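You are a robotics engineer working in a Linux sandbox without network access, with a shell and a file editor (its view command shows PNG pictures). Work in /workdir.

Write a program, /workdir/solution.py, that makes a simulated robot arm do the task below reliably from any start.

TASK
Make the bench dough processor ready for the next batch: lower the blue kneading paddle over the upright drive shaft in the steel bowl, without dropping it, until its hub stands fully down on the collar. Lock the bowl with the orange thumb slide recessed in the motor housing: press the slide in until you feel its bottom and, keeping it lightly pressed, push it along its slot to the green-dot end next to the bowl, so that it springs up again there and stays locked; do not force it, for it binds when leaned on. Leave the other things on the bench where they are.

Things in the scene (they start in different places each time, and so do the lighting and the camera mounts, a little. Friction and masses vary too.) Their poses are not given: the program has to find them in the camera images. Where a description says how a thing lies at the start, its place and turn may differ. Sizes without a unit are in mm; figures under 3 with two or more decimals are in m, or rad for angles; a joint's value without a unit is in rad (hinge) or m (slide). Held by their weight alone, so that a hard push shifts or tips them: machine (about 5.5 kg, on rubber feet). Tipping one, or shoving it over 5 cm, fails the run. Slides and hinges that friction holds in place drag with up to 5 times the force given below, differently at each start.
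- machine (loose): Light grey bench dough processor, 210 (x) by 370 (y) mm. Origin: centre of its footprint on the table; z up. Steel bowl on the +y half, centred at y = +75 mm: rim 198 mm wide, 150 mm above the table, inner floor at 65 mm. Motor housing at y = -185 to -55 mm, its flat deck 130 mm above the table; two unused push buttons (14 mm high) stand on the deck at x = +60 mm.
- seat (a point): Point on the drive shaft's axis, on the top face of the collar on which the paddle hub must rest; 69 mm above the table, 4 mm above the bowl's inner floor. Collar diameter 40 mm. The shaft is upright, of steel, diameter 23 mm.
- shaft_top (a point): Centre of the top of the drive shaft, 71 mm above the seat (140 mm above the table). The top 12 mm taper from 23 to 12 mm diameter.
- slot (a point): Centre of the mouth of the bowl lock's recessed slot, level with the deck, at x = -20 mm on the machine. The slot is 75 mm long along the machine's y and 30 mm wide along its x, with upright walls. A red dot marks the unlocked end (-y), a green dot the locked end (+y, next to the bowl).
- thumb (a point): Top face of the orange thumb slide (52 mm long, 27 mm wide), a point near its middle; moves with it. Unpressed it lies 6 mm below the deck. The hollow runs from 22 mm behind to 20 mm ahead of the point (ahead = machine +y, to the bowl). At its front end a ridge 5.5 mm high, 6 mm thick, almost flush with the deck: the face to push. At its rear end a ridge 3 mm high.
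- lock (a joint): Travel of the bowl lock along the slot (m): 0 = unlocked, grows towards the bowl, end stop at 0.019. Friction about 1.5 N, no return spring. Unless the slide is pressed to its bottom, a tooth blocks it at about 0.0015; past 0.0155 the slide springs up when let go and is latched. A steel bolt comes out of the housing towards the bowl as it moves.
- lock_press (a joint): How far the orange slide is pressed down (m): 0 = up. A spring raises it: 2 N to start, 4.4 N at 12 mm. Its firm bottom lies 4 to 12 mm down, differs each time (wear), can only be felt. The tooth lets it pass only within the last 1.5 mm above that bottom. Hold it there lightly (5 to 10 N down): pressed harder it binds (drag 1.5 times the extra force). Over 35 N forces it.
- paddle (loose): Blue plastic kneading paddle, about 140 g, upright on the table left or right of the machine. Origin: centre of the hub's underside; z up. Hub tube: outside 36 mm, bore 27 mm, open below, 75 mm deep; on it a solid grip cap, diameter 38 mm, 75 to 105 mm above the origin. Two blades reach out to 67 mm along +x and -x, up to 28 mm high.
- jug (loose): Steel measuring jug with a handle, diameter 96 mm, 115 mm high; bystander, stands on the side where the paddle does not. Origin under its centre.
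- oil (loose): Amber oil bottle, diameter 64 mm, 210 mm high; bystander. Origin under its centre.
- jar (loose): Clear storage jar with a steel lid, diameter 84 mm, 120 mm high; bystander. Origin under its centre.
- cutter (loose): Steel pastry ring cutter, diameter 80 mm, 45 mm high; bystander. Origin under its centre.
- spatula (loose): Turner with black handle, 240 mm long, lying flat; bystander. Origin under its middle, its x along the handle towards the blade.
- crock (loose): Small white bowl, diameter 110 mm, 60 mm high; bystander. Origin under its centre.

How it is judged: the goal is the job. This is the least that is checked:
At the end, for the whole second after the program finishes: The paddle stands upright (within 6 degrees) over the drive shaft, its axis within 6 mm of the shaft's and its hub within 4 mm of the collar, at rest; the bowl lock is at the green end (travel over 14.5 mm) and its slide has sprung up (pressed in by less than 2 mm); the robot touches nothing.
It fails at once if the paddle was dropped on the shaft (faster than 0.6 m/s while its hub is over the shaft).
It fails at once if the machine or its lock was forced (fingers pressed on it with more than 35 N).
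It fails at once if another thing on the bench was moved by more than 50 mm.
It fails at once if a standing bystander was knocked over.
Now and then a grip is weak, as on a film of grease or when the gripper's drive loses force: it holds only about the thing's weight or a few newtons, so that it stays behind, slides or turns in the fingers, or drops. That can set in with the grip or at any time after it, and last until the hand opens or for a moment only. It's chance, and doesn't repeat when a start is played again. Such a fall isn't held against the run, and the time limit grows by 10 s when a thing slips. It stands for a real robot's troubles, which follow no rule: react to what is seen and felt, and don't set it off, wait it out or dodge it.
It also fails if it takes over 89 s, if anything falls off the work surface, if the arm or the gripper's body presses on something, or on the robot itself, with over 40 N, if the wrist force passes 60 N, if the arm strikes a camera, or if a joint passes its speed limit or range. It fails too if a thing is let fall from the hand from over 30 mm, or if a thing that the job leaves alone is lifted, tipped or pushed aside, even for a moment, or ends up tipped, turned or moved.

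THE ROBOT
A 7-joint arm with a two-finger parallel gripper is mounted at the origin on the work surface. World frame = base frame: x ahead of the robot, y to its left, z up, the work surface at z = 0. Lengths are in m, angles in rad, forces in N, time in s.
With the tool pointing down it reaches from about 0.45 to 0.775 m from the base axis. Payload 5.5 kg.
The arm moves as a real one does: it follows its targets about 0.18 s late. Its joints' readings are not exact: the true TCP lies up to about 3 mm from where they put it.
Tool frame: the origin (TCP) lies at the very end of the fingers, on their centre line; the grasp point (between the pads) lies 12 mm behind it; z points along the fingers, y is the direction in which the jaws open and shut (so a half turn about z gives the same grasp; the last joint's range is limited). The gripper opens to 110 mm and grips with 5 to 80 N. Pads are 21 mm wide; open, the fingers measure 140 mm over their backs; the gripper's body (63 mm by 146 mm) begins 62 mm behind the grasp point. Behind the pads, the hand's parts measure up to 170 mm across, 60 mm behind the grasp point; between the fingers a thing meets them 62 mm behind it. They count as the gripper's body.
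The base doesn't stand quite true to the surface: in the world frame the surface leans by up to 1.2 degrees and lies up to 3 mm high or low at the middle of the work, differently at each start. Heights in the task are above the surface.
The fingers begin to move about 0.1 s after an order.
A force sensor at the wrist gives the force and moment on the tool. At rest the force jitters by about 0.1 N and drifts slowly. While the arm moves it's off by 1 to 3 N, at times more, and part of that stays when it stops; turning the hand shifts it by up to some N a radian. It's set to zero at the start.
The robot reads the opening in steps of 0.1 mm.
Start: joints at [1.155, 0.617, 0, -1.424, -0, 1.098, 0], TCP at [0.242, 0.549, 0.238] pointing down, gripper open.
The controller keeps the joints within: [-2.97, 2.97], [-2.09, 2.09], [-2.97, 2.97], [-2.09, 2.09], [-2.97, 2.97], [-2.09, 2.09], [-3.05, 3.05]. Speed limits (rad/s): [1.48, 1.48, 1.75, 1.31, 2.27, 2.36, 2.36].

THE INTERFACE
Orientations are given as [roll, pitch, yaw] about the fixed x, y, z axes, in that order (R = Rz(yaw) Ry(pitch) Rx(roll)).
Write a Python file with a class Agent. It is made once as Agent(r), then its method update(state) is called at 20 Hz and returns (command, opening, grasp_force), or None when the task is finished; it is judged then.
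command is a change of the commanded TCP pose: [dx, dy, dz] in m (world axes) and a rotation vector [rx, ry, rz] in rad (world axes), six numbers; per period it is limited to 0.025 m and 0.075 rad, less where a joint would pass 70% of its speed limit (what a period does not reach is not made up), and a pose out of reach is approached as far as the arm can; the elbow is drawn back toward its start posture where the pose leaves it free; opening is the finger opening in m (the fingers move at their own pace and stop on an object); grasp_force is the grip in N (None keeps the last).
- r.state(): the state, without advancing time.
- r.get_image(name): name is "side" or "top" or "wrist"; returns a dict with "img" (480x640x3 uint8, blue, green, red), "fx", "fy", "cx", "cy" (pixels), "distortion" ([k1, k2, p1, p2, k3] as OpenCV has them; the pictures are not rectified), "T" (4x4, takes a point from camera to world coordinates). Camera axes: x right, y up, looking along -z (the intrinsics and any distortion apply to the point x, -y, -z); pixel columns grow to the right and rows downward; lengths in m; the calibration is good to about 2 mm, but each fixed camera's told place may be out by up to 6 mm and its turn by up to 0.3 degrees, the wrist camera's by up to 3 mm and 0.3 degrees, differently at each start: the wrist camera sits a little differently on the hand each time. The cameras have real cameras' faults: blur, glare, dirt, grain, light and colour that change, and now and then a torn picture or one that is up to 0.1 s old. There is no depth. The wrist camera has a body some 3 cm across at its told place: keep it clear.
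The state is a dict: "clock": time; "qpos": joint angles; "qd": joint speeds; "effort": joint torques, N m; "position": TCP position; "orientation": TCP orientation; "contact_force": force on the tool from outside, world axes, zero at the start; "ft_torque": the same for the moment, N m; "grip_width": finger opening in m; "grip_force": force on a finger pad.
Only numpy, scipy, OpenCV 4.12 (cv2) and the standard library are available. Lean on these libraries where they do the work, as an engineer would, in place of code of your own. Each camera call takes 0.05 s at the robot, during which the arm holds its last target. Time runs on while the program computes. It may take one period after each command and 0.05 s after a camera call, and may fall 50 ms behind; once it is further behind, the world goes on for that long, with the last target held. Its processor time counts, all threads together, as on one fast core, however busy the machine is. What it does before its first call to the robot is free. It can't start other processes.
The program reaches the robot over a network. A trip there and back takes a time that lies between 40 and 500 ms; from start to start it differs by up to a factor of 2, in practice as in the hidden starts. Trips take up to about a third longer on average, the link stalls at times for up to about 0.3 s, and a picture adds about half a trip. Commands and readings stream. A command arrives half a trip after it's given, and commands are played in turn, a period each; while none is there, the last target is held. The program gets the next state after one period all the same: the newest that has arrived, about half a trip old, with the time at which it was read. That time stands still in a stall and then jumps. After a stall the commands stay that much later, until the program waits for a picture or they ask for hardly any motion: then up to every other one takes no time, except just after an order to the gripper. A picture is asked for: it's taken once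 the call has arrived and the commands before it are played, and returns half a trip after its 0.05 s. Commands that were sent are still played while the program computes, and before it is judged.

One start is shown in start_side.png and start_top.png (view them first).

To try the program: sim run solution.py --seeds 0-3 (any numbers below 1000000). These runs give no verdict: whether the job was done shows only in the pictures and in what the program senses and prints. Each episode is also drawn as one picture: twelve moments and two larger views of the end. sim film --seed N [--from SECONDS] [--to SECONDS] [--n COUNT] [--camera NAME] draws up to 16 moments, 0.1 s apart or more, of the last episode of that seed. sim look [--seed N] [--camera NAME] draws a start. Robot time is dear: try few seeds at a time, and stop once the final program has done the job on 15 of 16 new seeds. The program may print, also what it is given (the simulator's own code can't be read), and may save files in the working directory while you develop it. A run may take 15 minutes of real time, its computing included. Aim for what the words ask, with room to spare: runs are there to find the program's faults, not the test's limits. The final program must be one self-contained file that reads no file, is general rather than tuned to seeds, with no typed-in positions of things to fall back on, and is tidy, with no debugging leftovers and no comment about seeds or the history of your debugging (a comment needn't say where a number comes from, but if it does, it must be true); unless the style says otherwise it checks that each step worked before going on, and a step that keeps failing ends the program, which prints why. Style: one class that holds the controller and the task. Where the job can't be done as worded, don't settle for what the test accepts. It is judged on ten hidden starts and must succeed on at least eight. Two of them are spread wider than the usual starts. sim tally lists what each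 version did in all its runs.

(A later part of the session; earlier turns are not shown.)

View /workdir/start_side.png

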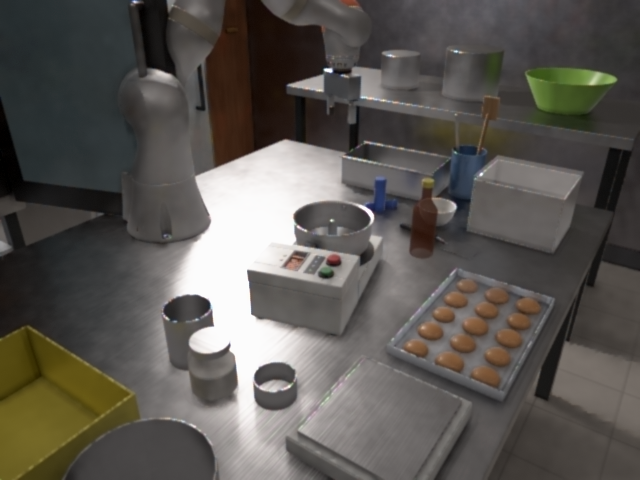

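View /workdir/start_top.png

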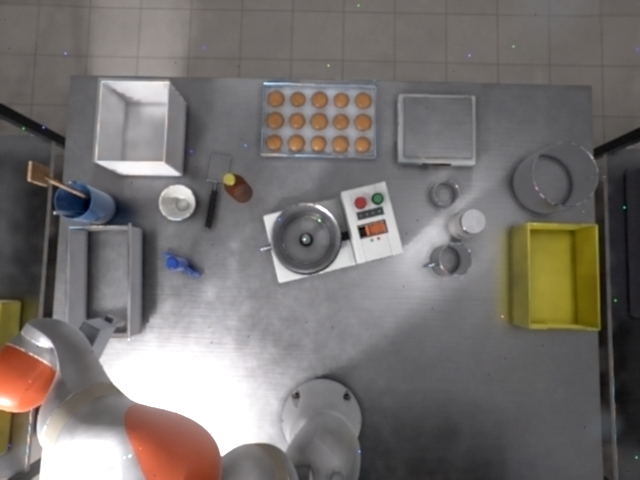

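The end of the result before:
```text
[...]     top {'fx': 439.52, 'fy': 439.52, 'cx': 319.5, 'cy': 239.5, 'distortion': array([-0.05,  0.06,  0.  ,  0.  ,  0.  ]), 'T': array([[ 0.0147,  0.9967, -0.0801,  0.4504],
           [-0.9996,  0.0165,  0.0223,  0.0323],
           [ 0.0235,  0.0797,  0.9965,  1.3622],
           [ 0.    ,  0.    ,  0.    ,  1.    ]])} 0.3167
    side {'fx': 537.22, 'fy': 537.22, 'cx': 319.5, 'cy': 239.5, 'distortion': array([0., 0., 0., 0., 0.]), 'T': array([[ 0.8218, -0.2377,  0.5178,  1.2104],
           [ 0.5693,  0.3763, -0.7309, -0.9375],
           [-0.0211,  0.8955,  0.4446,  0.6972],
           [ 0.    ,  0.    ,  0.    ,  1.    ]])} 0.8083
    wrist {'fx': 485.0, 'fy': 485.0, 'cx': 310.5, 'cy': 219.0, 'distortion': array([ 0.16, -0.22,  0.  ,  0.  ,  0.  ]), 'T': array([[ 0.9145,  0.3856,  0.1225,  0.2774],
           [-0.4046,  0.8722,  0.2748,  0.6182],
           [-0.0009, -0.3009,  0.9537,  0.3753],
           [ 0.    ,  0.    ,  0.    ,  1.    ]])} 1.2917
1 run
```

```bash
cd /workdir; python3 -c "
import cv2,numpy as np
I=[cv2.imread(f'pics/look_{i}.png') for i in range(1,7)]
C=[cv2.resize(i[150:300,210:430],None,fx=3,fy=3,interpolation=cv2.INTER_CUBIC) for i in I]
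cv2.imwrite('m.png',np.vstack([np.hstack(C[:3]),np.hstack(C[3:6])]))"
cat > survey.py <<'E'
import numpy as np, pickle, cv2, os, glob
from scipy.spatial.transform import Rotation as Rot
np.set_printoptions(precision=4,suppress=True,linewidth=150)
def down(yaw): return Rot.from_euler('xyz',[np.pi,0,np.pi+yaw])
def proj(d,P):
    c=(P-d['T'][:3,3])@d['T'][:3,:3]*[1,-1,-1]
    K=np.array([[d['fx'],0,d['cx']],[0,d['fy'],d['cy']],[0,0,1]])
    return cv2.projectPoints(c.reshape(-1,3),np.zeros(3),np.zeros(3),K,d['distortion'])[0].reshape(P.shape[:-1]+(2,))
class Agent:
    def __init__(s,r): s.r=r; s.g=s.run(); s.open=.11; s.D=[]; s.log=[]; s.name='data/sv%d.pkl'%len(glob.glob('data/sv*'))
    def update(s,st):
        s.st=st
        c=next(s.g,None)
        if c is None:
            pickle.dump((s.D,s.log),open(s.name,'wb')); return None
        s.log.append((st,s.p.copy()))
        return c,s.open,20
    def move(s,p,R,v=.3,w=1.2):
        p=np.array(p);d=p-s.p; rv=(R*s.R.inv()).as_rotvec()
        n=int(max(np.linalg.norm(d)/v,np.linalg.norm(rv)/w,.4)*1.57/.05)+1
        f=np.diff((1-np.cos(np.linspace(0,np.pi,n+1)))/2)
        for k in f:
            s.p=s.p+k*d; yield np.r_[k*d,k*rv]
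        s.R=R
    def pic(s,c='wrist',n=10):
        for _ in range(n): yield np.zeros(6)
        d=s.r.get_image(c); d['cam']=c; d['st']=s.r.state(); d['p']=s.p.copy(); s.D.append(d)
        print(c,d['st']['clock'],d['st']['position']-s.p,d['st']['qpos'],d['st']['contact_force'])
    def run(s):
        s.p=s.st['position'].copy(); s.R=Rot.from_euler('xyz',s.st['orientation'])
        yield from s.pic('top',0); d=s.D[-1]
        yield from s.pic('side',0)
        X,Y=np.meshgrid(np.arange(.3,.8,.004),np.arange(-.5,.5,.004),indexing='ij')
        uv=proj(d,np.dstack([X,Y,X*0+.05])).astype('f4')
        o=cv2.remap(d['img'],uv[...,0],uv[...,1],1).astype('f4')
        b=cv2.GaussianBlur((o[...,0]-np.maximum(o[...,1],o[...,2]))/(o[...,0]+20),(0,0),3)
        i=np.unravel_index(b.argmax(),b.shape); pad=np.array([X[i],Y[i]]); print(pad)
        yield from s.move([.3,.5,.3],s.R)
        yield from s.move([.56,0,.28],down(0)); yield from s.pic()
        yield from s.move([.58,-.1,.21],down(0)); yield from s.pic()
        s.open=0
        yield from s.pic(n=30)
        s.open=.11
        yield from s.move([.58,.07,.21],down(0)); yield from s.pic()
        yield from s.move([.6,0,.28],down(1.5)); yield from s.pic()
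        yield from s.move([.6,0,.28],down(0))
        yield from s.move([pad[0]-.03,pad[1],.26],down(0)); yield from s.pic()
        yield from s.move([pad[0]-.01,pad[1],.16],down(0)); yield from s.pic()
E
sim run survey.py --seeds 1-2
```

View /workdir/m.png

```text
seed 1: ran (22.12 s)
  peaks (forces smoothed over 0.04 s; joint_speed as a share of its limit): {'wrist_N': 2.2, 'joint_speed': 0.5}
  printed:
    top 0.3167 [0. 0. 0.] [ 1.155   0.6173 -0.     -1.4244 -0.      1.0983 -0.    ] [-0.0148  0.0021  0.0624]
    side 0.8083 [-0. -0. -0.] [ 1.155   0.6173  0.     -1.4244 -0.      1.0983  0.    ] [0.0546 0.0149 0.0917]
    [ 0.524 -0.364]
    wrist 5.475 [-0. -0. -0.] [ 0.1584  0.496  -0.223  -1.5154  0.1159  1.1432 -0.0867] [-0.5266  0.1823 -0.0264]
    wrist 7.1333 [-0.  0.  0.] [-0.0683  0.6308 -0.1515 -1.4879  0.104   1.0308 -0.2446] [-0.2982  0.2079  0.199 ]
    wrist 9.1167 [ 0. -0.  0.] [-0.1118  0.6277 -0.0871 -1.4879  0.0597  1.0285 -0.2132] [-0.2368  0.0915  0.126 ]
    wrist 11.0333 [ 0. -0.  0.] [ 0.1425  0.6176 -0.0328 -1.5031  0.0223  1.0212  0.1041] [-0.1654  0.1332  0.0759]
    wrist 14.0167 [-0.  0. -0.] [-0.1136  0.5813  0.1742 -1.3761 -0.1025  1.1931 -1.4296] [ 0.2129  0.25   -0.3286]
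    wrist 19.0333 [ 0. -0.  0.] [-0.5702  0.627  -0.1021 -1.3493  0.065   1.1685 -0.6784] [-0.3666 -0.2452  0.1395]
    wrist 20.6833 [ 0. -0.  0.] [-0.5795  0.775  -0.059  -1.3692  0.0491  0.9987 -0.6483] [-0.2351  0.0614  0.1051]
seed 2: ran (22.1 s)
  peaks (forces smoothed over 0.04 s; joint_speed as a share of its limit): {'wrist_N': 2.26, 'joint_speed': 0.5}
  printed:
    top 0.35 [ 0. -0. -0.] [ 1.155   0.6173 -0.     -1.4244  0.      1.0983  0.    ] [ 0.081  -0.1635  0.0492]
    side 0.85 [ 0. -0.  0.] [ 1.155   0.6173 -0.     -1.4244 -0.      1.0983  0.    ] [ 0.1422 -0.1675  0.0128]
    [ 0.444 -0.284]
    wrist 5.525 [ 0. -0. -0.] [ 0.1583  0.496  -0.223  -1.5154  0.1159  1.1432 -0.0867] [-0.318  -0.145  -0.0776]
    wrist 7.1917 [0. 0. 0.] [-0.0682  0.6308 -0.1516 -1.4879  0.1041  1.0308 -0.2446] [ 0.202  -0.2015  0.0979]
    wrist 9.2167 [ 0. -0. -0.] [-0.112   0.6278 -0.0868 -1.4879  0.0595  1.0285 -0.213 ] [-0.0629  0.0541 -0.0525]
    wrist 11.1417 [ 0. -0.  0.] [ 0.1424  0.6176 -0.0327 -1.5031  0.0222  1.0213  0.1041] [ 0.1399 -0.3753 -0.1332]
    wrist 14.1667 [ 0.  0. -0.] [-0.1132  0.5812  0.1736 -1.3761 -0.1022  1.193  -1.4298] [ 0.2064 -0.0159 -0.1663]
    wrist 18.9667 [ 0.  0. -0.] [-0.492   0.3906 -0.1388 -1.7222  0.0614  1.0331 -0.652 ] [ 0.0249  0.163  -0.0577]
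    wrist 20.65 [ 0. -0.  0.] [-0.5188  0.5659 -0.08   -1.7516  0.0583  0.8264 -0.6259] [-0.2486 -0.2625 -0.0707]
seed 1 drawn, picture: /workdir/pics/film_3_1.png
seed 2 drawn, picture: /workdir/pics/film_3_2.png
2 run
```

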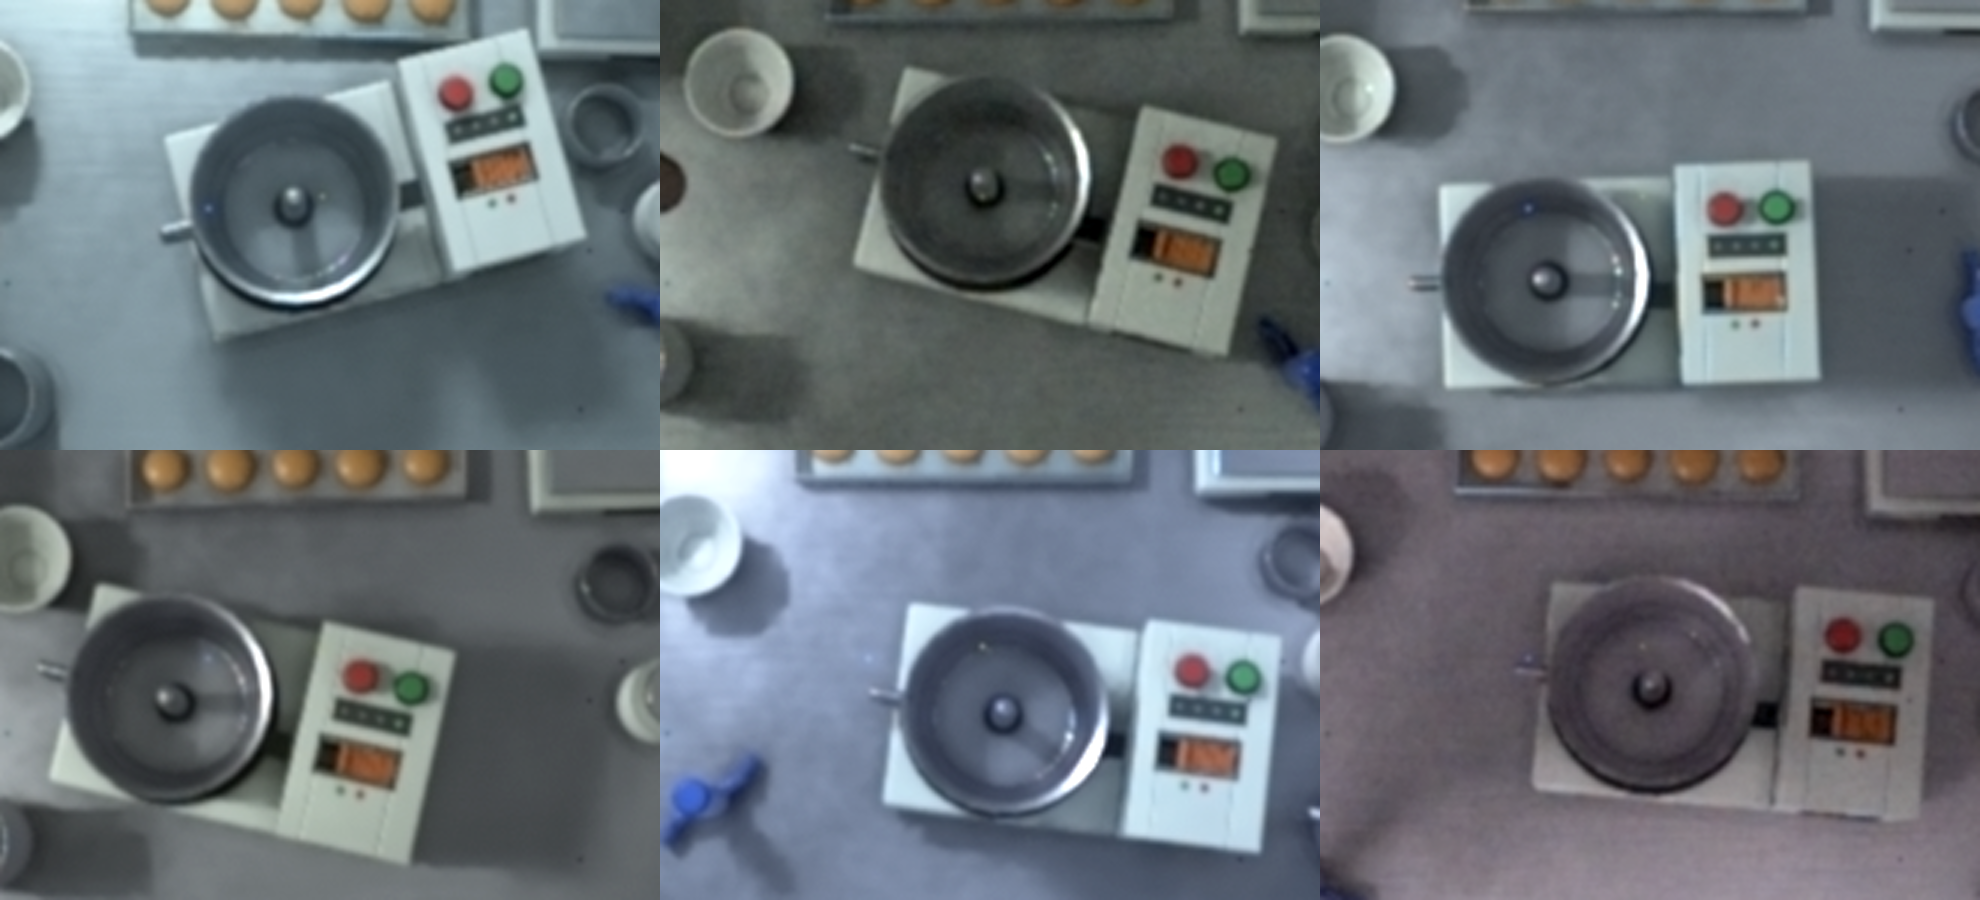

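```bash
cd /workdir; ls data; python3 -c "
import cv2,numpy as np,pickle
for k in (0,1):
  D,l=pickle.load(open(f'data/sv{k}.pkl','rb'))
  I=[d['img'] for d in D[2:]]; del I[1]
  cv2.imwrite(f'm{k}.png',np.vstack([np.hstack(I[:3]),np.hstack(I[3:6])]))
  from scipy.spatial.transform import Rotation as R
  for d in D[2:5]:
    H=np.eye(4);H[:3,:3]=R.from_euler('xyz',d['st']['orientation']).as_matrix();H[:3,3]=d['st']['position']
    print((np.linalg.inv(H)@d['T']).round(4), d['st']['grip_width'])
"
```

View /workdir/m0.png

View /workdir/m1.png

```text
probe.pkl
sv0.pkl
[[ 7.000e-04 -9.532e-01 -3.024e-01 -7.780e-02]
 [-1.000e+00 -4.000e-04 -1.100e-03 -4.000e-03]
 [ 9.000e-04  3.024e-01 -9.532e-01 -1.376e-01]
 [ 0.000e+00  0.000e+00  0.000e+00  1.000e+00]] 0.110014
[[ 8.000e-04 -9.532e-01 -3.024e-01 -7.780e-02]
 [-1.000e+00 -5.000e-04 -1.100e-03 -4.000e-03]
 [ 9.000e-04  3.024e-01 -9.532e-01 -1.377e-01]
 [ 0.000e+00  0.000e+00  0.000e+00  1.000e+00]] 0.110014
[[ 7.000e-04 -9.532e-01 -3.024e-01 -7.780e-02]
 [-1.000e+00 -4.000e-04 -1.100e-03 -4.100e-03]
 [ 9.000e-04  3.024e-01 -9.532e-01 -1.376e-01]
 [ 0.000e+00  0.000e+00  0.000e+00  1.000e+00]] 0.000402
Traceback (most recent call last):
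  File "<string>", line 4, in <module>
    D,l=pickle.load(open(f'data/sv{k}.pkl','rb'))
                    ~~~~^^^^^^^^^^^^^^^^^^^^^^^^
FileNotFoundError: [Errno 2] No such file or directory: 'data/sv1.pkl'
```

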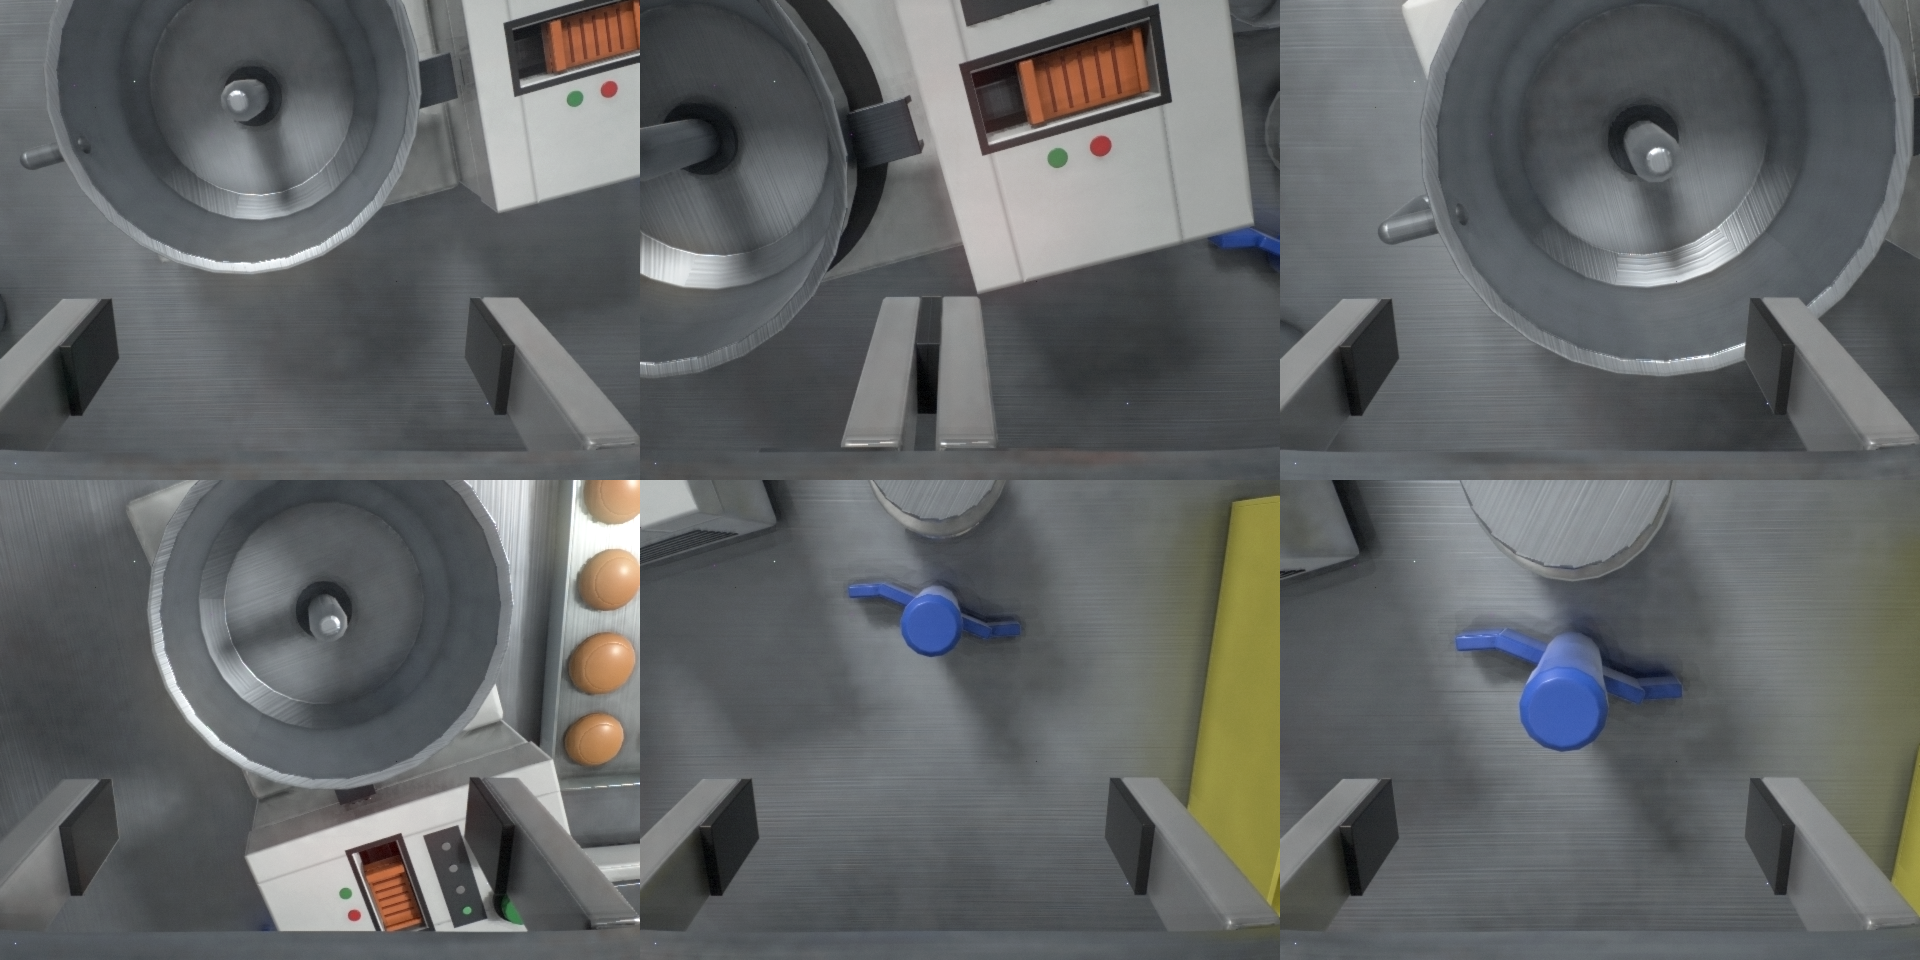

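```text
The path /workdir/m1.png does not exist. Please provide a valid path.
```

```bash
cd /workdir; cat > geo.py <<'E'
import cv2,numpy as np,pickle
from survey import proj
D,l=pickle.load(open('data/sv0.pkl','rb'))
def ray(d,uv):
    K=np.array([[d['fx'],0,d['cx']],[0,d['fy'],d['cy']],[0,0,1]])
    n=cv2.undistortPoints(np.array([[uv]],float),K,d['distortion'])[0,0]
    return d['T'][:3,3],d['T'][:3,:3]@[n[0],-n[1],-1]
def hit(d,uv,z):
    o,v=ray(d,uv); return o+v*(z-o[2])/v[2]
d=D[4]
for z in (.125,.13,.135):
  print(z,[hit(d,u,z).round(4) for u in [(417,158),(461,146),(320,64),(518,4),(531,101),(342,155)]], [hit(D[2],u,z).round(4) for u in [(575,98),(609,89)]],hit(D[2],(238,100),z+.01).round(4),hit(D[5],(379,160),z+.01).round(4))
g,r=hit(d,(417,158),.13),hit(d,(461,146),.13)
a,b=hit(d,(342,155),.13),hit(d,(531,101),.13)
ey=(a-b)/np.linalg.norm(a-b); ex=np.cross(ey,[0,0,1])
c=np.mean([hit(d,u,.13) for u in [(320,64),(518,4),(531,101),(342,155)]],0)
Y,X=np.meshgrid(np.arange(80,-80,-.2),np.arange(40,-90,-.2))
uv=proj(d,c+(X[...,None]*ex+Y[...,None]*ey)/1000).astype('f4')
o=cv2.remap(d['img'],uv[...,0],uv[...,1],cv2.INTER_CUBIC)
print(c,ex,ey)
Y,X=np.meshgrid(np.arange(300,-100,-.5),np.arange(130,-120,-.5))
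uv=proj(D[0],c+(X[...,None]*ex+Y[...,None]*ey)/1000).astype('f4')
o2=cv2.remap(D[0]['img'],uv[...,0],uv[...,1],cv2.INTER_CUBIC)
cv2.imwrite('m.png',np.vstack([o,o2]))
E
python3 geo.py; for s in $(seq 10 33); do sim look --seed $s --camera top >/dev/null; done; python3 -c "
import cv2,numpy as np
I=[cv2.imread(f'pics/look_{i}.png')[130:340,110:530] for i in range(9,33)]
cv2.imwrite('m2.png',np.vstack([np.hstack(I[k:k+4]) for k in range(0,24,4)]))"
```

View /workdir/m.png

View /workdir/m2.png

```text
0.125 [array([ 0.6165, -0.1527,  0.125 ]), array([ 0.6218, -0.172 ,  0.125 ]), array([ 0.6574, -0.108 ,  0.125 ]), array([ 0.6799, -0.1893,  0.125 ]), array([ 0.6411, -0.2001,  0.125 ]), array([ 0.6181, -0.1184,  0.125 ])] [array([ 0.6173, -0.1548,  0.125 ]), array([ 0.6224, -0.1734,  0.125 ])] [0.6182 0.0369 0.135 ] [0.6176 0.0358 0.135 ]
0.13 [array([ 0.6174, -0.1516,  0.13  ]), array([ 0.6226, -0.1705,  0.13  ]), array([ 0.6574, -0.1079,  0.13  ]), array([ 0.6794, -0.1874,  0.13  ]), array([ 0.6415, -0.1979,  0.13  ]), array([ 0.619, -0.118,  0.13 ])] [array([ 0.6177, -0.1522,  0.13  ]), array([ 0.6226, -0.1705,  0.13  ])] [0.6185 0.0362 0.14  ] [0.6185 0.0365 0.14  ]
0.135 [array([ 0.6184, -0.1505,  0.135 ]), array([ 0.6234, -0.1689,  0.135 ]), array([ 0.6574, -0.1078,  0.135 ]), array([ 0.6789, -0.1855,  0.135 ]), array([ 0.6419, -0.1957,  0.135 ]), array([ 0.6199, -0.1177,  0.135 ])] [array([ 0.618 , -0.1496,  0.135 ]), array([ 0.6229, -0.1676,  0.135 ])] [0.6189 0.0355 0.145 ] [0.6195 0.0373 0.145 ]
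[ 0.6493 -0.1528  0.13  ] [ 0.9625  0.2713 -0.    ] [-0.2713  0.9625  0.    ]
```

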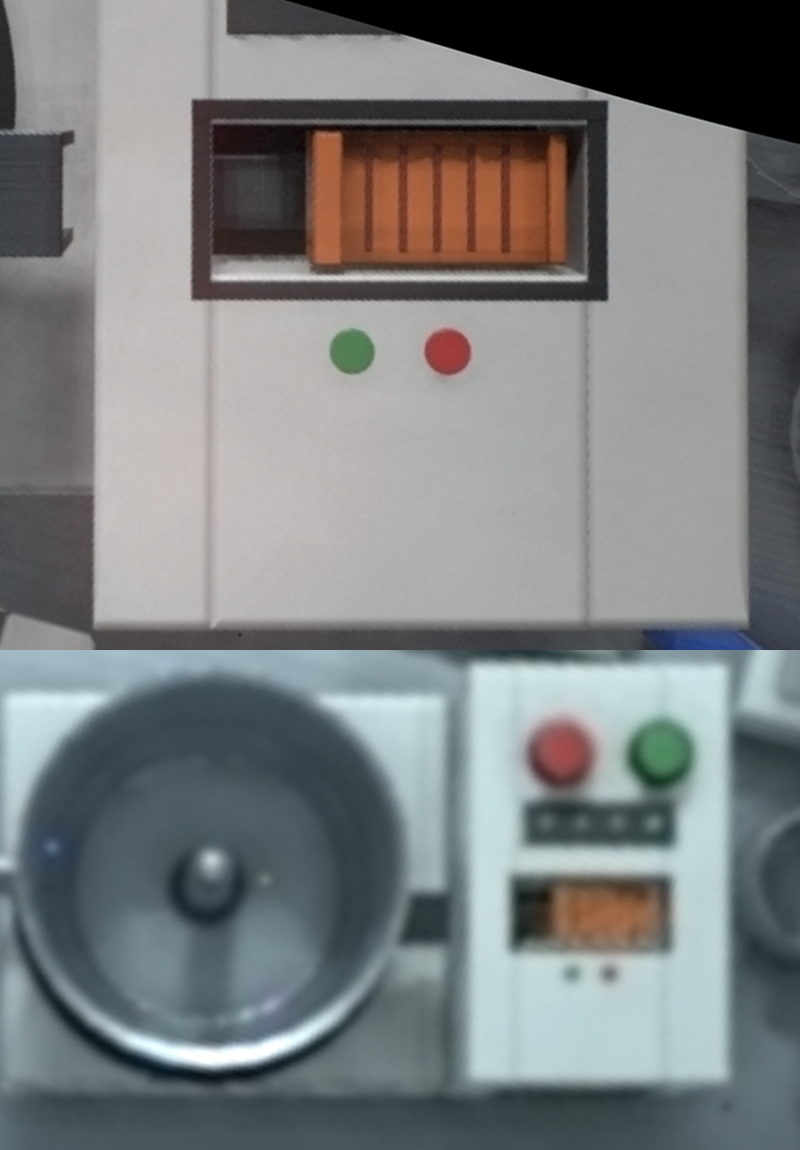

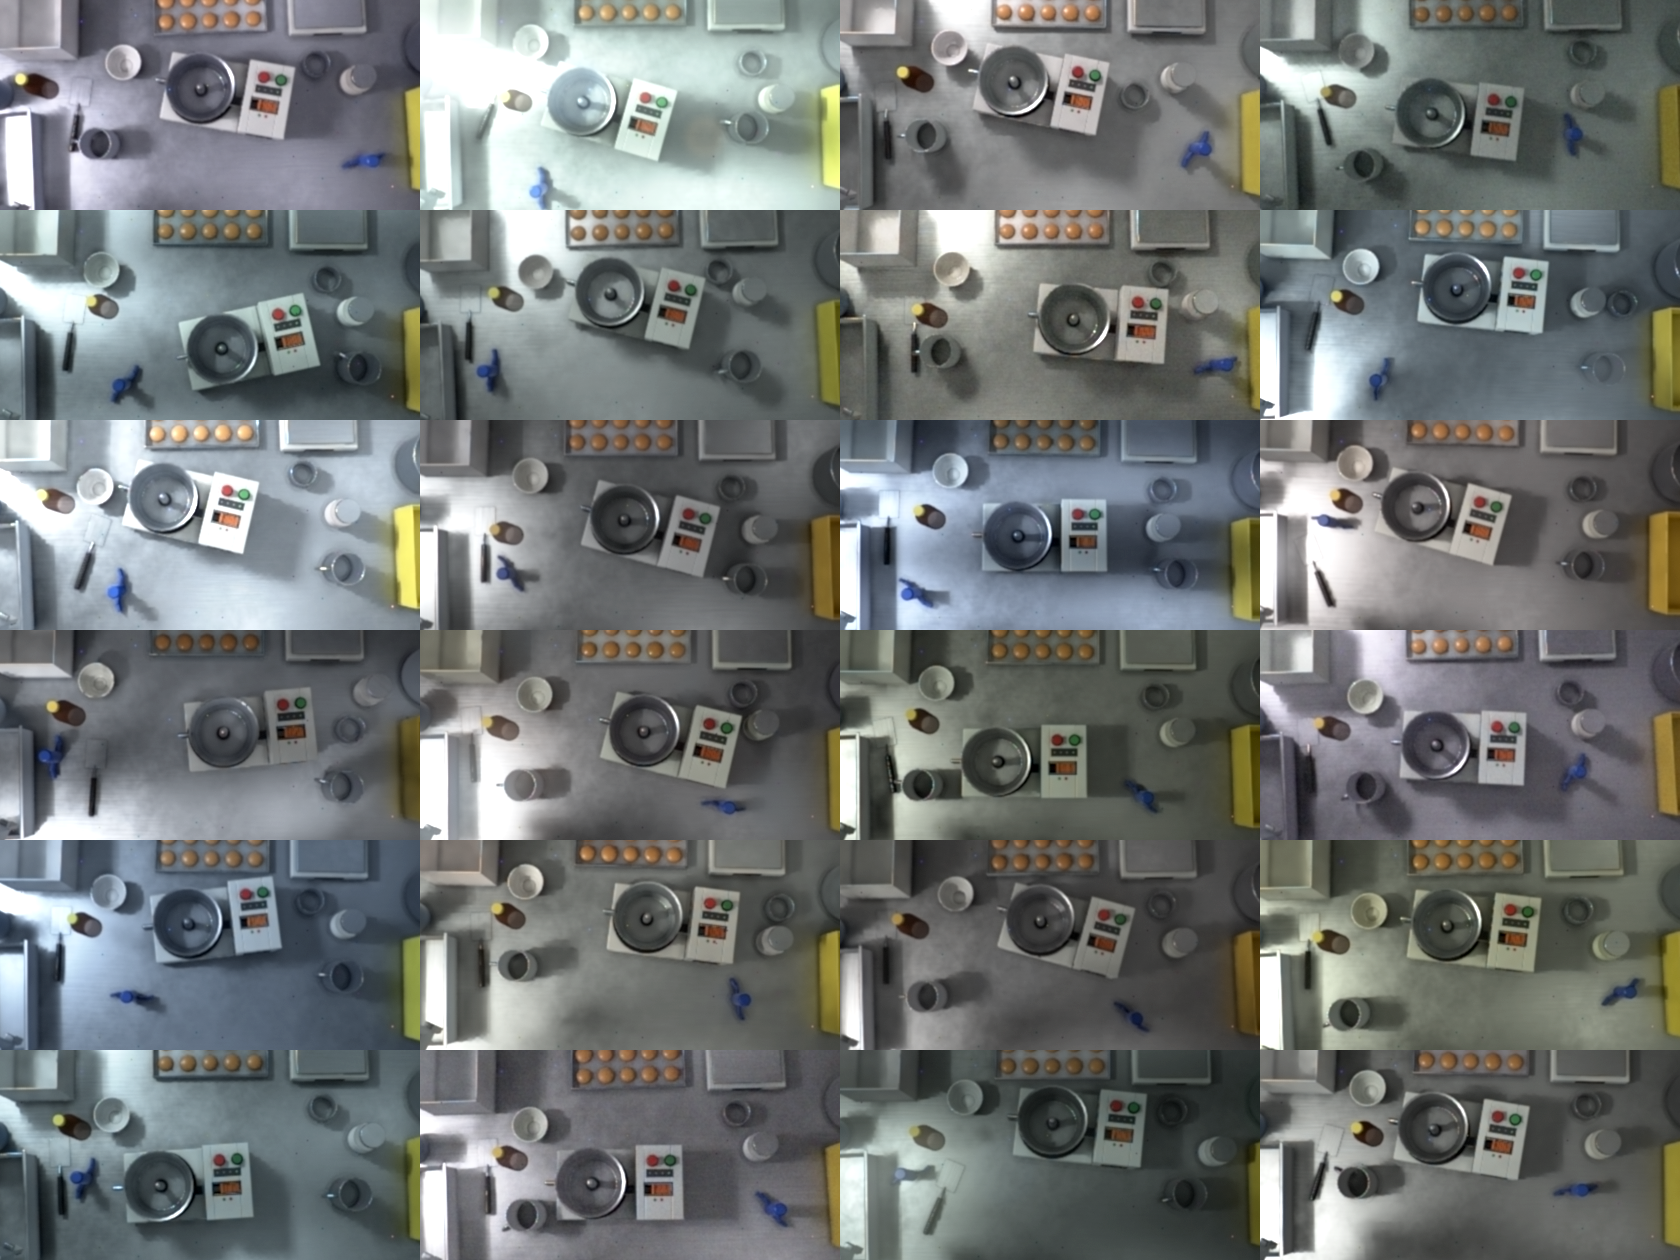

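```bash
cd /workdir; for s in 1 2 3 4 5 6 $(seq 10 33); do sim look --seed $s --camera side >/dev/null; done; ls pics | wc -l
cat > solution.py <<'E'
"""Seat the kneading paddle on the dough processor's shaft, then lock the bowl."""
import cv2
import numpy as np
from scipy.ndimage import gaussian_filter1d, map_coordinates, maximum_filter
from scipy.optimize import least_squares
from scipy.spatial.transform import Rotation

DT = 0.05
UP = np.array([0.0, 0.0, 1.0])

# The machine, in its own frame (m).
SEAT = np.array([0.0, 0.075, 0.069])
SHAFT_LENGTH, SHAFT_RADIUS, COLLAR_RADIUS, COLLAR_HEIGHT = 0.071, 0.0115, 0.020, 0.004
RIM_HEIGHT = 0.150
SLOT = np.array([-0.020, -0.116, 0.130])
FRAME_HALF = np.array([0.020, 0.0415])          # dark border round the slot
DOTS = np.array([[-0.0303, 0.0095, 0.0], [-0.0303, -0.0095, 0.0]]) + SLOT
DOT_RADIUS = 0.0045
RED_BUTTON, GREEN_BUTTON = np.array([0.060, -0.100]), np.array([0.060, -0.150])
RIDGE_FACE = 0.0115                             # ahead of the slot's centre when unlocked
LOCK_TRAVEL = 0.019

# The paddle's hub and cap as rings of (height, radius).
HUB_RINGS = ((0.0, 0.018), (0.1025, 0.019), (0.105, 0.0165))
PADDLE_HEIGHT = 0.105
OIL_HEIGHT = 0.210


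class Agent:
    # ---------------------------------------------------------------- pictures

    @staticmethod
    def project(view, points):
        """Pixels of world points."""
        c = (points - view["T"][:3, 3]) @ view["T"][:3, :3]
        n = c[..., :2] * [1, -1] / -c[..., 2:]
        r2 = np.minimum((n * n).sum(-1, keepdims=True), 1.0)
        k1, k2, _, _, k3 = view["distortion"]
        n = n * (1 + r2 * (k1 + r2 * (k2 + r2 * k3)))
        return n * [view["fx"], view["fy"]] + [view["cx"], view["cy"]]

    def sample(self, view, image, points):
        """The image's values at a grid of world points."""
        uv = self.project(view, points).astype(np.float32)
        return cv2.remap(image, uv, None, cv2.INTER_LINEAR)

    @staticmethod
    def grid(xs, ys, z):
        x, y = np.meshgrid(xs, ys, indexing="ij")
        return np.dstack([x, y, np.full_like(x, z)])

    @staticmethod
    def colours(view):
        """Log blue, green and red, balanced so that the steel bench is neutral."""
        logs = np.log(cv2.medianBlur(view["img"], 3).astype(np.float32) + 15)
        few = logs[::8, ::8].reshape(-1, 3)
        return cv2.split(logs - np.median(few - few.mean(1, keepdims=True), axis=0))

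    @staticmethod
    def spots(image, sigma):
        """Response to spots of about the given size in cells."""
        return (cv2.GaussianBlur(image, (0, 0), sigma)
                - cv2.GaussianBlur(image, (0, 0), 3 * sigma))

    @staticmethod
    def peaks(score, count):
        cells = np.argwhere(score == maximum_filter(score, 15))
        return [tuple(c) for c in cells[np.argsort(-score[tuple(cells.T)])[:count]]]

    def bench(self, z):
        return self.grid(np.arange(0.2, 0.9, 0.004), np.arange(-0.64, 0.64, 0.004), z)

    def spot_machine(self, top):
        """Rough machine pose from its two buttons and the orange slide, or None."""
        b, g, r = self.colours(top)
        cells = self.bench(0.137)
        green, red, orange = (self.spots(self.sample(top, m, cells), 2)
                              for m in (g - np.maximum(r, b), r - g, r - b))
        yaws = np.radians(np.arange(-180, 180, 0.5))
        turns = Rotation.from_euler("z", yaws[:, None]).as_matrix()[:, :2, :2]
        slide = SLOT[:2] - [0, 0.0085]
        best, pose = 0.04, None
        for cell in self.peaks(green, 5):
            at_red, at_slide = (
                map_coordinates(m, (cell + turns @ (p - GREEN_BUTTON) / 0.004).T, order=1)
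                for m, p in ((red, RED_BUTTON), (orange, slide)))
            score = np.cbrt(green[cell] * at_red.clip(0) * at_slide.clip(0))
            k = score.argmax()
            if score[k] > best:
                origin = cells[cell][:2] - turns[k] @ GREEN_BUTTON
                best, pose = score[k], np.r_[origin, 0, 0, 0, yaws[k]]
        self.dbg = best
        return pose

    def spot_paddle(self, top, side):
        """Likely places of the paddle's hub, the best first."""
        score = 0
        for view, weight in ((top, 1.0), (side, 0.4)):
            b, g, r = self.colours(view)
            blue = np.clip(b - np.maximum(g, r), 0, 0.6)
            column = np.mean([self.sample(view, blue, self.bench(z)) for z in (0.03, 0.065, 0.1)], 0)
            score = score + weight * self.spots(column, 2.5)
        cells = self.bench(0.0)
        score[np.linalg.norm(cells, axis=2) > 0.82] = -1
        self.dbg = [round(float(score[c]),3) for c in self.peaks(score, 3)]
        return [cells[c] for c in self.peaks(score, 3) if score[c] > 0.01]

    def spot_oil(self, top):
        """Place of the oil bottle: a small yellow cap over an amber body."""
        b, g, r = self.colours(top)
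        cap = self.spots(self.sample(top, np.minimum(g, r) - b, self.bench(OIL_HEIGHT)), 2)
        body = self.spots(self.sample(top, r - g, self.bench(0.09)), 4)
        bright = self.spots(self.sample(top, g - r, self.bench(OIL_HEIGHT)), 2)
        score = np.sqrt(cap.clip(0) * body.clip(0)) * (bright > -0.03)
        cell = self.peaks(score, 1)[0]
        self.dbg = [round(float(score[c]),3) for c in self.peaks(score, 3)]
        return self.bench(0.0)[cell]
E
cat > t1.py <<'E'
import cv2,numpy as np,pickle,time
from solution import *
D=pickle.load(open('data/probe.pkl','rb')); a=Agent(); O=[]
for i in list(range(1,7))+list(range(9,33)):
    top=dict(D['top'],img=cv2.imread(f'pics/look_{i}.png')); side=dict(D['side'],img=np.zeros((480,640,3),'u1'))
    t=time.process_time()
    m=a.spot_machine(top); d1=a.dbg; p=a.spot_paddle(top,side); d2=a.dbg; o=a.spot_oil(top)
    print(i,m.round(3)[[0,1,5]],round(d1,2),p[0].round(2),d2,o.round(2),a.dbg,round(time.process_time()-t,2))
    im=top['img'].copy(); R=Rotation.from_rotvec(m[3:])
    for P,c in ((R.apply(SEAT)+m[:3],(0,0,255)),(R.apply(SLOT)+m[:3],(0,255,0)),(p[0]+.1*UP,(0,255,255)),(o+.21*UP,(255,0,255))):
        cv2.circle(im,tuple(a.project(top,P).round().astype(int).tolist()),5,c,1)
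    O.append(im[130:340,110:510])
cv2.imwrite('m.png',np.vstack([np.hstack(O[k:k+5]) for k in range(0,30,5)]))
E
python3 t1.py
```

View /workdir/m.png

```text
64
1 [ 0.638 -0.026  0.209] 0.35 [ 0.52 -0.36  0.  ] [0.265, 0.062, 0.021] [0.59 0.37 0.  ] [0.202, 0.098, 0.098] 0.09
2 [ 0.619 -0.06  -0.227] 0.4 [ 0.46 -0.32  0.  ] [0.283, 0.026, 0.024] [0.64 0.35 0.  ] [0.23, 0.125, 0.111] 0.08
3 [0.548 0.038 0.   ] 0.33 [ 0.52 -0.34  0.  ] [0.231, 0.078, 0.027] [0.61 0.42 0.  ] [0.118, 0.104, 0.099] 0.08
4 [ 0.557  0.092 -0.236] 0.34 [ 0.41 -0.42  0.  ] [0.235, 0.024, 0.024] [0.61 0.39 0.  ] [0.18, 0.114, 0.107] 0.07
5 [ 0.556 -0.074 -0.157] 0.33 [0.47 0.29 0.  ] [0.232, 0.038, 0.037] [0.66 0.4  0.  ] [0.138, 0.106, 0.089] 0.07
6 [ 0.568 -0.074  0.   ] 0.4 [0.39 0.36 0.  ] [0.279, 0.038, 0.033] [0.57 0.44 0.  ] [0.278, 0.128, 0.101] 0.08
9 [ 0.604 -0.034 -0.183] 0.35 [ 0.41 -0.48  0.  ] [0.25, 0.062, 0.04] [0.62 0.51 0.  ] [0.276, 0.083, 0.083] 0.08
10 [ 0.55   0.076 -0.244] 0.24 [0.31 0.27 0.  ] [0.174, 0.027, 0.025] [ 0.36 -0.6   0.  ] [0.064, 0.064, 0.056] 0.08
11 [ 0.625  0.04  -0.236] 0.36 [ 0.44 -0.45  0.  ] [0.27, 0.045, 0.02] [0.64 0.4  0.  ] [0.257, 0.115, 0.111] 0.08
12 [ 0.528  0.046 -0.079] 0.34 [ 0.49 -0.31  0.  ] [0.269, 0.064, 0.048] [ 0.6  -0.62  0.  ] [0.112, 0.111, 0.089] 0.08
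13 [ 0.485 -0.105  0.244] 0.37 [0.36 0.26 0.  ] [0.265, 0.036, 0.027] [0.59 0.32 0.  ] [0.128, 0.093, 0.093] 0.08
14 [ 0.614 -0.004 -0.244] 0.37 [0.4  0.42 0.  ] [0.27, 0.035, 0.019] [0.61 0.36 0.  ] [0.121, 0.1, 0.085] 0.08
15 [ 0.556 -0.135 -0.131] 0.36 [ 0.43 -0.51  0.  ] [0.294, 0.026, 0.022] [0.56 0.35 0.  ] [0.201, 0.113, 0.083] 0.07
16 [ 0.633 -0.025 -0.087] 0.39 [0.37 0.28 0.  ] [0.232, 0.064, 0.053] [0.6  0.36 0.  ] [0.195, 0.117, 0.106] 0.08
17 [ 0.629  0.072 -0.236] 0.34 [0.37 0.27 0.  ] [0.283, 0.047, 0.028] [0.63 0.45 0.  ] [0.131, 0.115, 0.107] 0.08
18 [ 0.562 -0.044 -0.244] 0.35 [0.42 0.37 0.  ] [0.185, 0.024, 0.02] [ 0.56 -0.62  0.  ] [0.107, 0.103, 0.093] 0.09
19 [0.536 0.03  0.   ] 0.35 [0.36 0.41 0.  ] [0.237, 0.099, 0.047] [0.59 0.35 0.  ] [0.171, 0.123, 0.107] 0.08
20 [ 0.594  0.092 -0.244] 0.35 [0.57 0.43 0.  ] [0.173, 0.038, 0.022] [0.63 0.37 0.  ] [0.159, 0.117, 0.103] 0.08
21 [ 0.584 -0.103  0.079] 0.39 [0.5  0.48 0.  ] [0.237, 0.027, 0.022] [0.62 0.42 0.  ] [0.245, 0.127, 0.11] 0.08
22 [ 0.563 -0.108 -0.227] 0.4 [ 0.36 -0.29  0.  ] [0.275, 0.03, 0.029] [0.58 0.38 0.  ] [0.134, 0.112, 0.11] 0.08
23 [ 0.5    0.09  -0.079] 0.39 [ 0.39 -0.28  0.  ] [0.286, 0.024, 0.021] [0.6  0.37 0.  ] [0.175, 0.116, 0.114] 0.08
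24 [0.528 0.034 0.   ] 0.34 [ 0.47 -0.32  0.  ] [0.232, 0.067, 0.031] [0.58 0.41 0.  ] [0.14, 0.114, 0.096] 0.08
25 [ 0.633 -0.001  0.157] 0.36 [0.41 0.24 0.  ] [0.261, 0.082, 0.04] [0.62 0.37 0.  ] [0.159, 0.086, 0.083] 0.08
26 [ 0.64  -0.111 -0.131] 0.39 [ 0.41 -0.34  0.  ] [0.274, 0.017, 0.017] [0.65 0.36 0.  ] [0.207, 0.142, 0.127] 0.08
27 [ 0.617 -0.032 -0.236] 0.36 [ 0.36 -0.25  0.  ] [0.287, 0.034, 0.014] [0.62 0.41 0.  ] [0.203, 0.105, 0.1] 0.08
28 [ 0.612 -0.002 -0.079] 0.42 [ 0.44 -0.46  0.  ] [0.261, 0.049, 0.027] [0.57 0.4  0.  ] [0.173, 0.12, 0.115] 0.08
29 [0.488 0.08  0.026] 0.36 [0.5  0.39 0.  ] [0.26, 0.051, 0.034] [0.64 0.41 0.  ] [0.225, 0.107, 0.094] 0.08
30 [0.488 0.046 0.   ] 0.35 [ 0.41 -0.44  0.  ] [0.274, 0.07, 0.031] [0.56 0.36 0.  ] [0.155, 0.118, 0.087] 0.08
31 [ 0.652 -0.074 -0.079] 0.35 [0.5  0.44 0.  ] [0.081, 0.025, 0.021] [0.62 0.36 0.  ] [0.094, 0.089, 0.077] 0.08
32 [ 0.63   0.038 -0.166] 0.38 [ 0.47 -0.33  0.  ] [0.299, 0.04, 0.018] [0.62 0.3  0.  ] [0.223, 0.104, 0.101] 0.08
```

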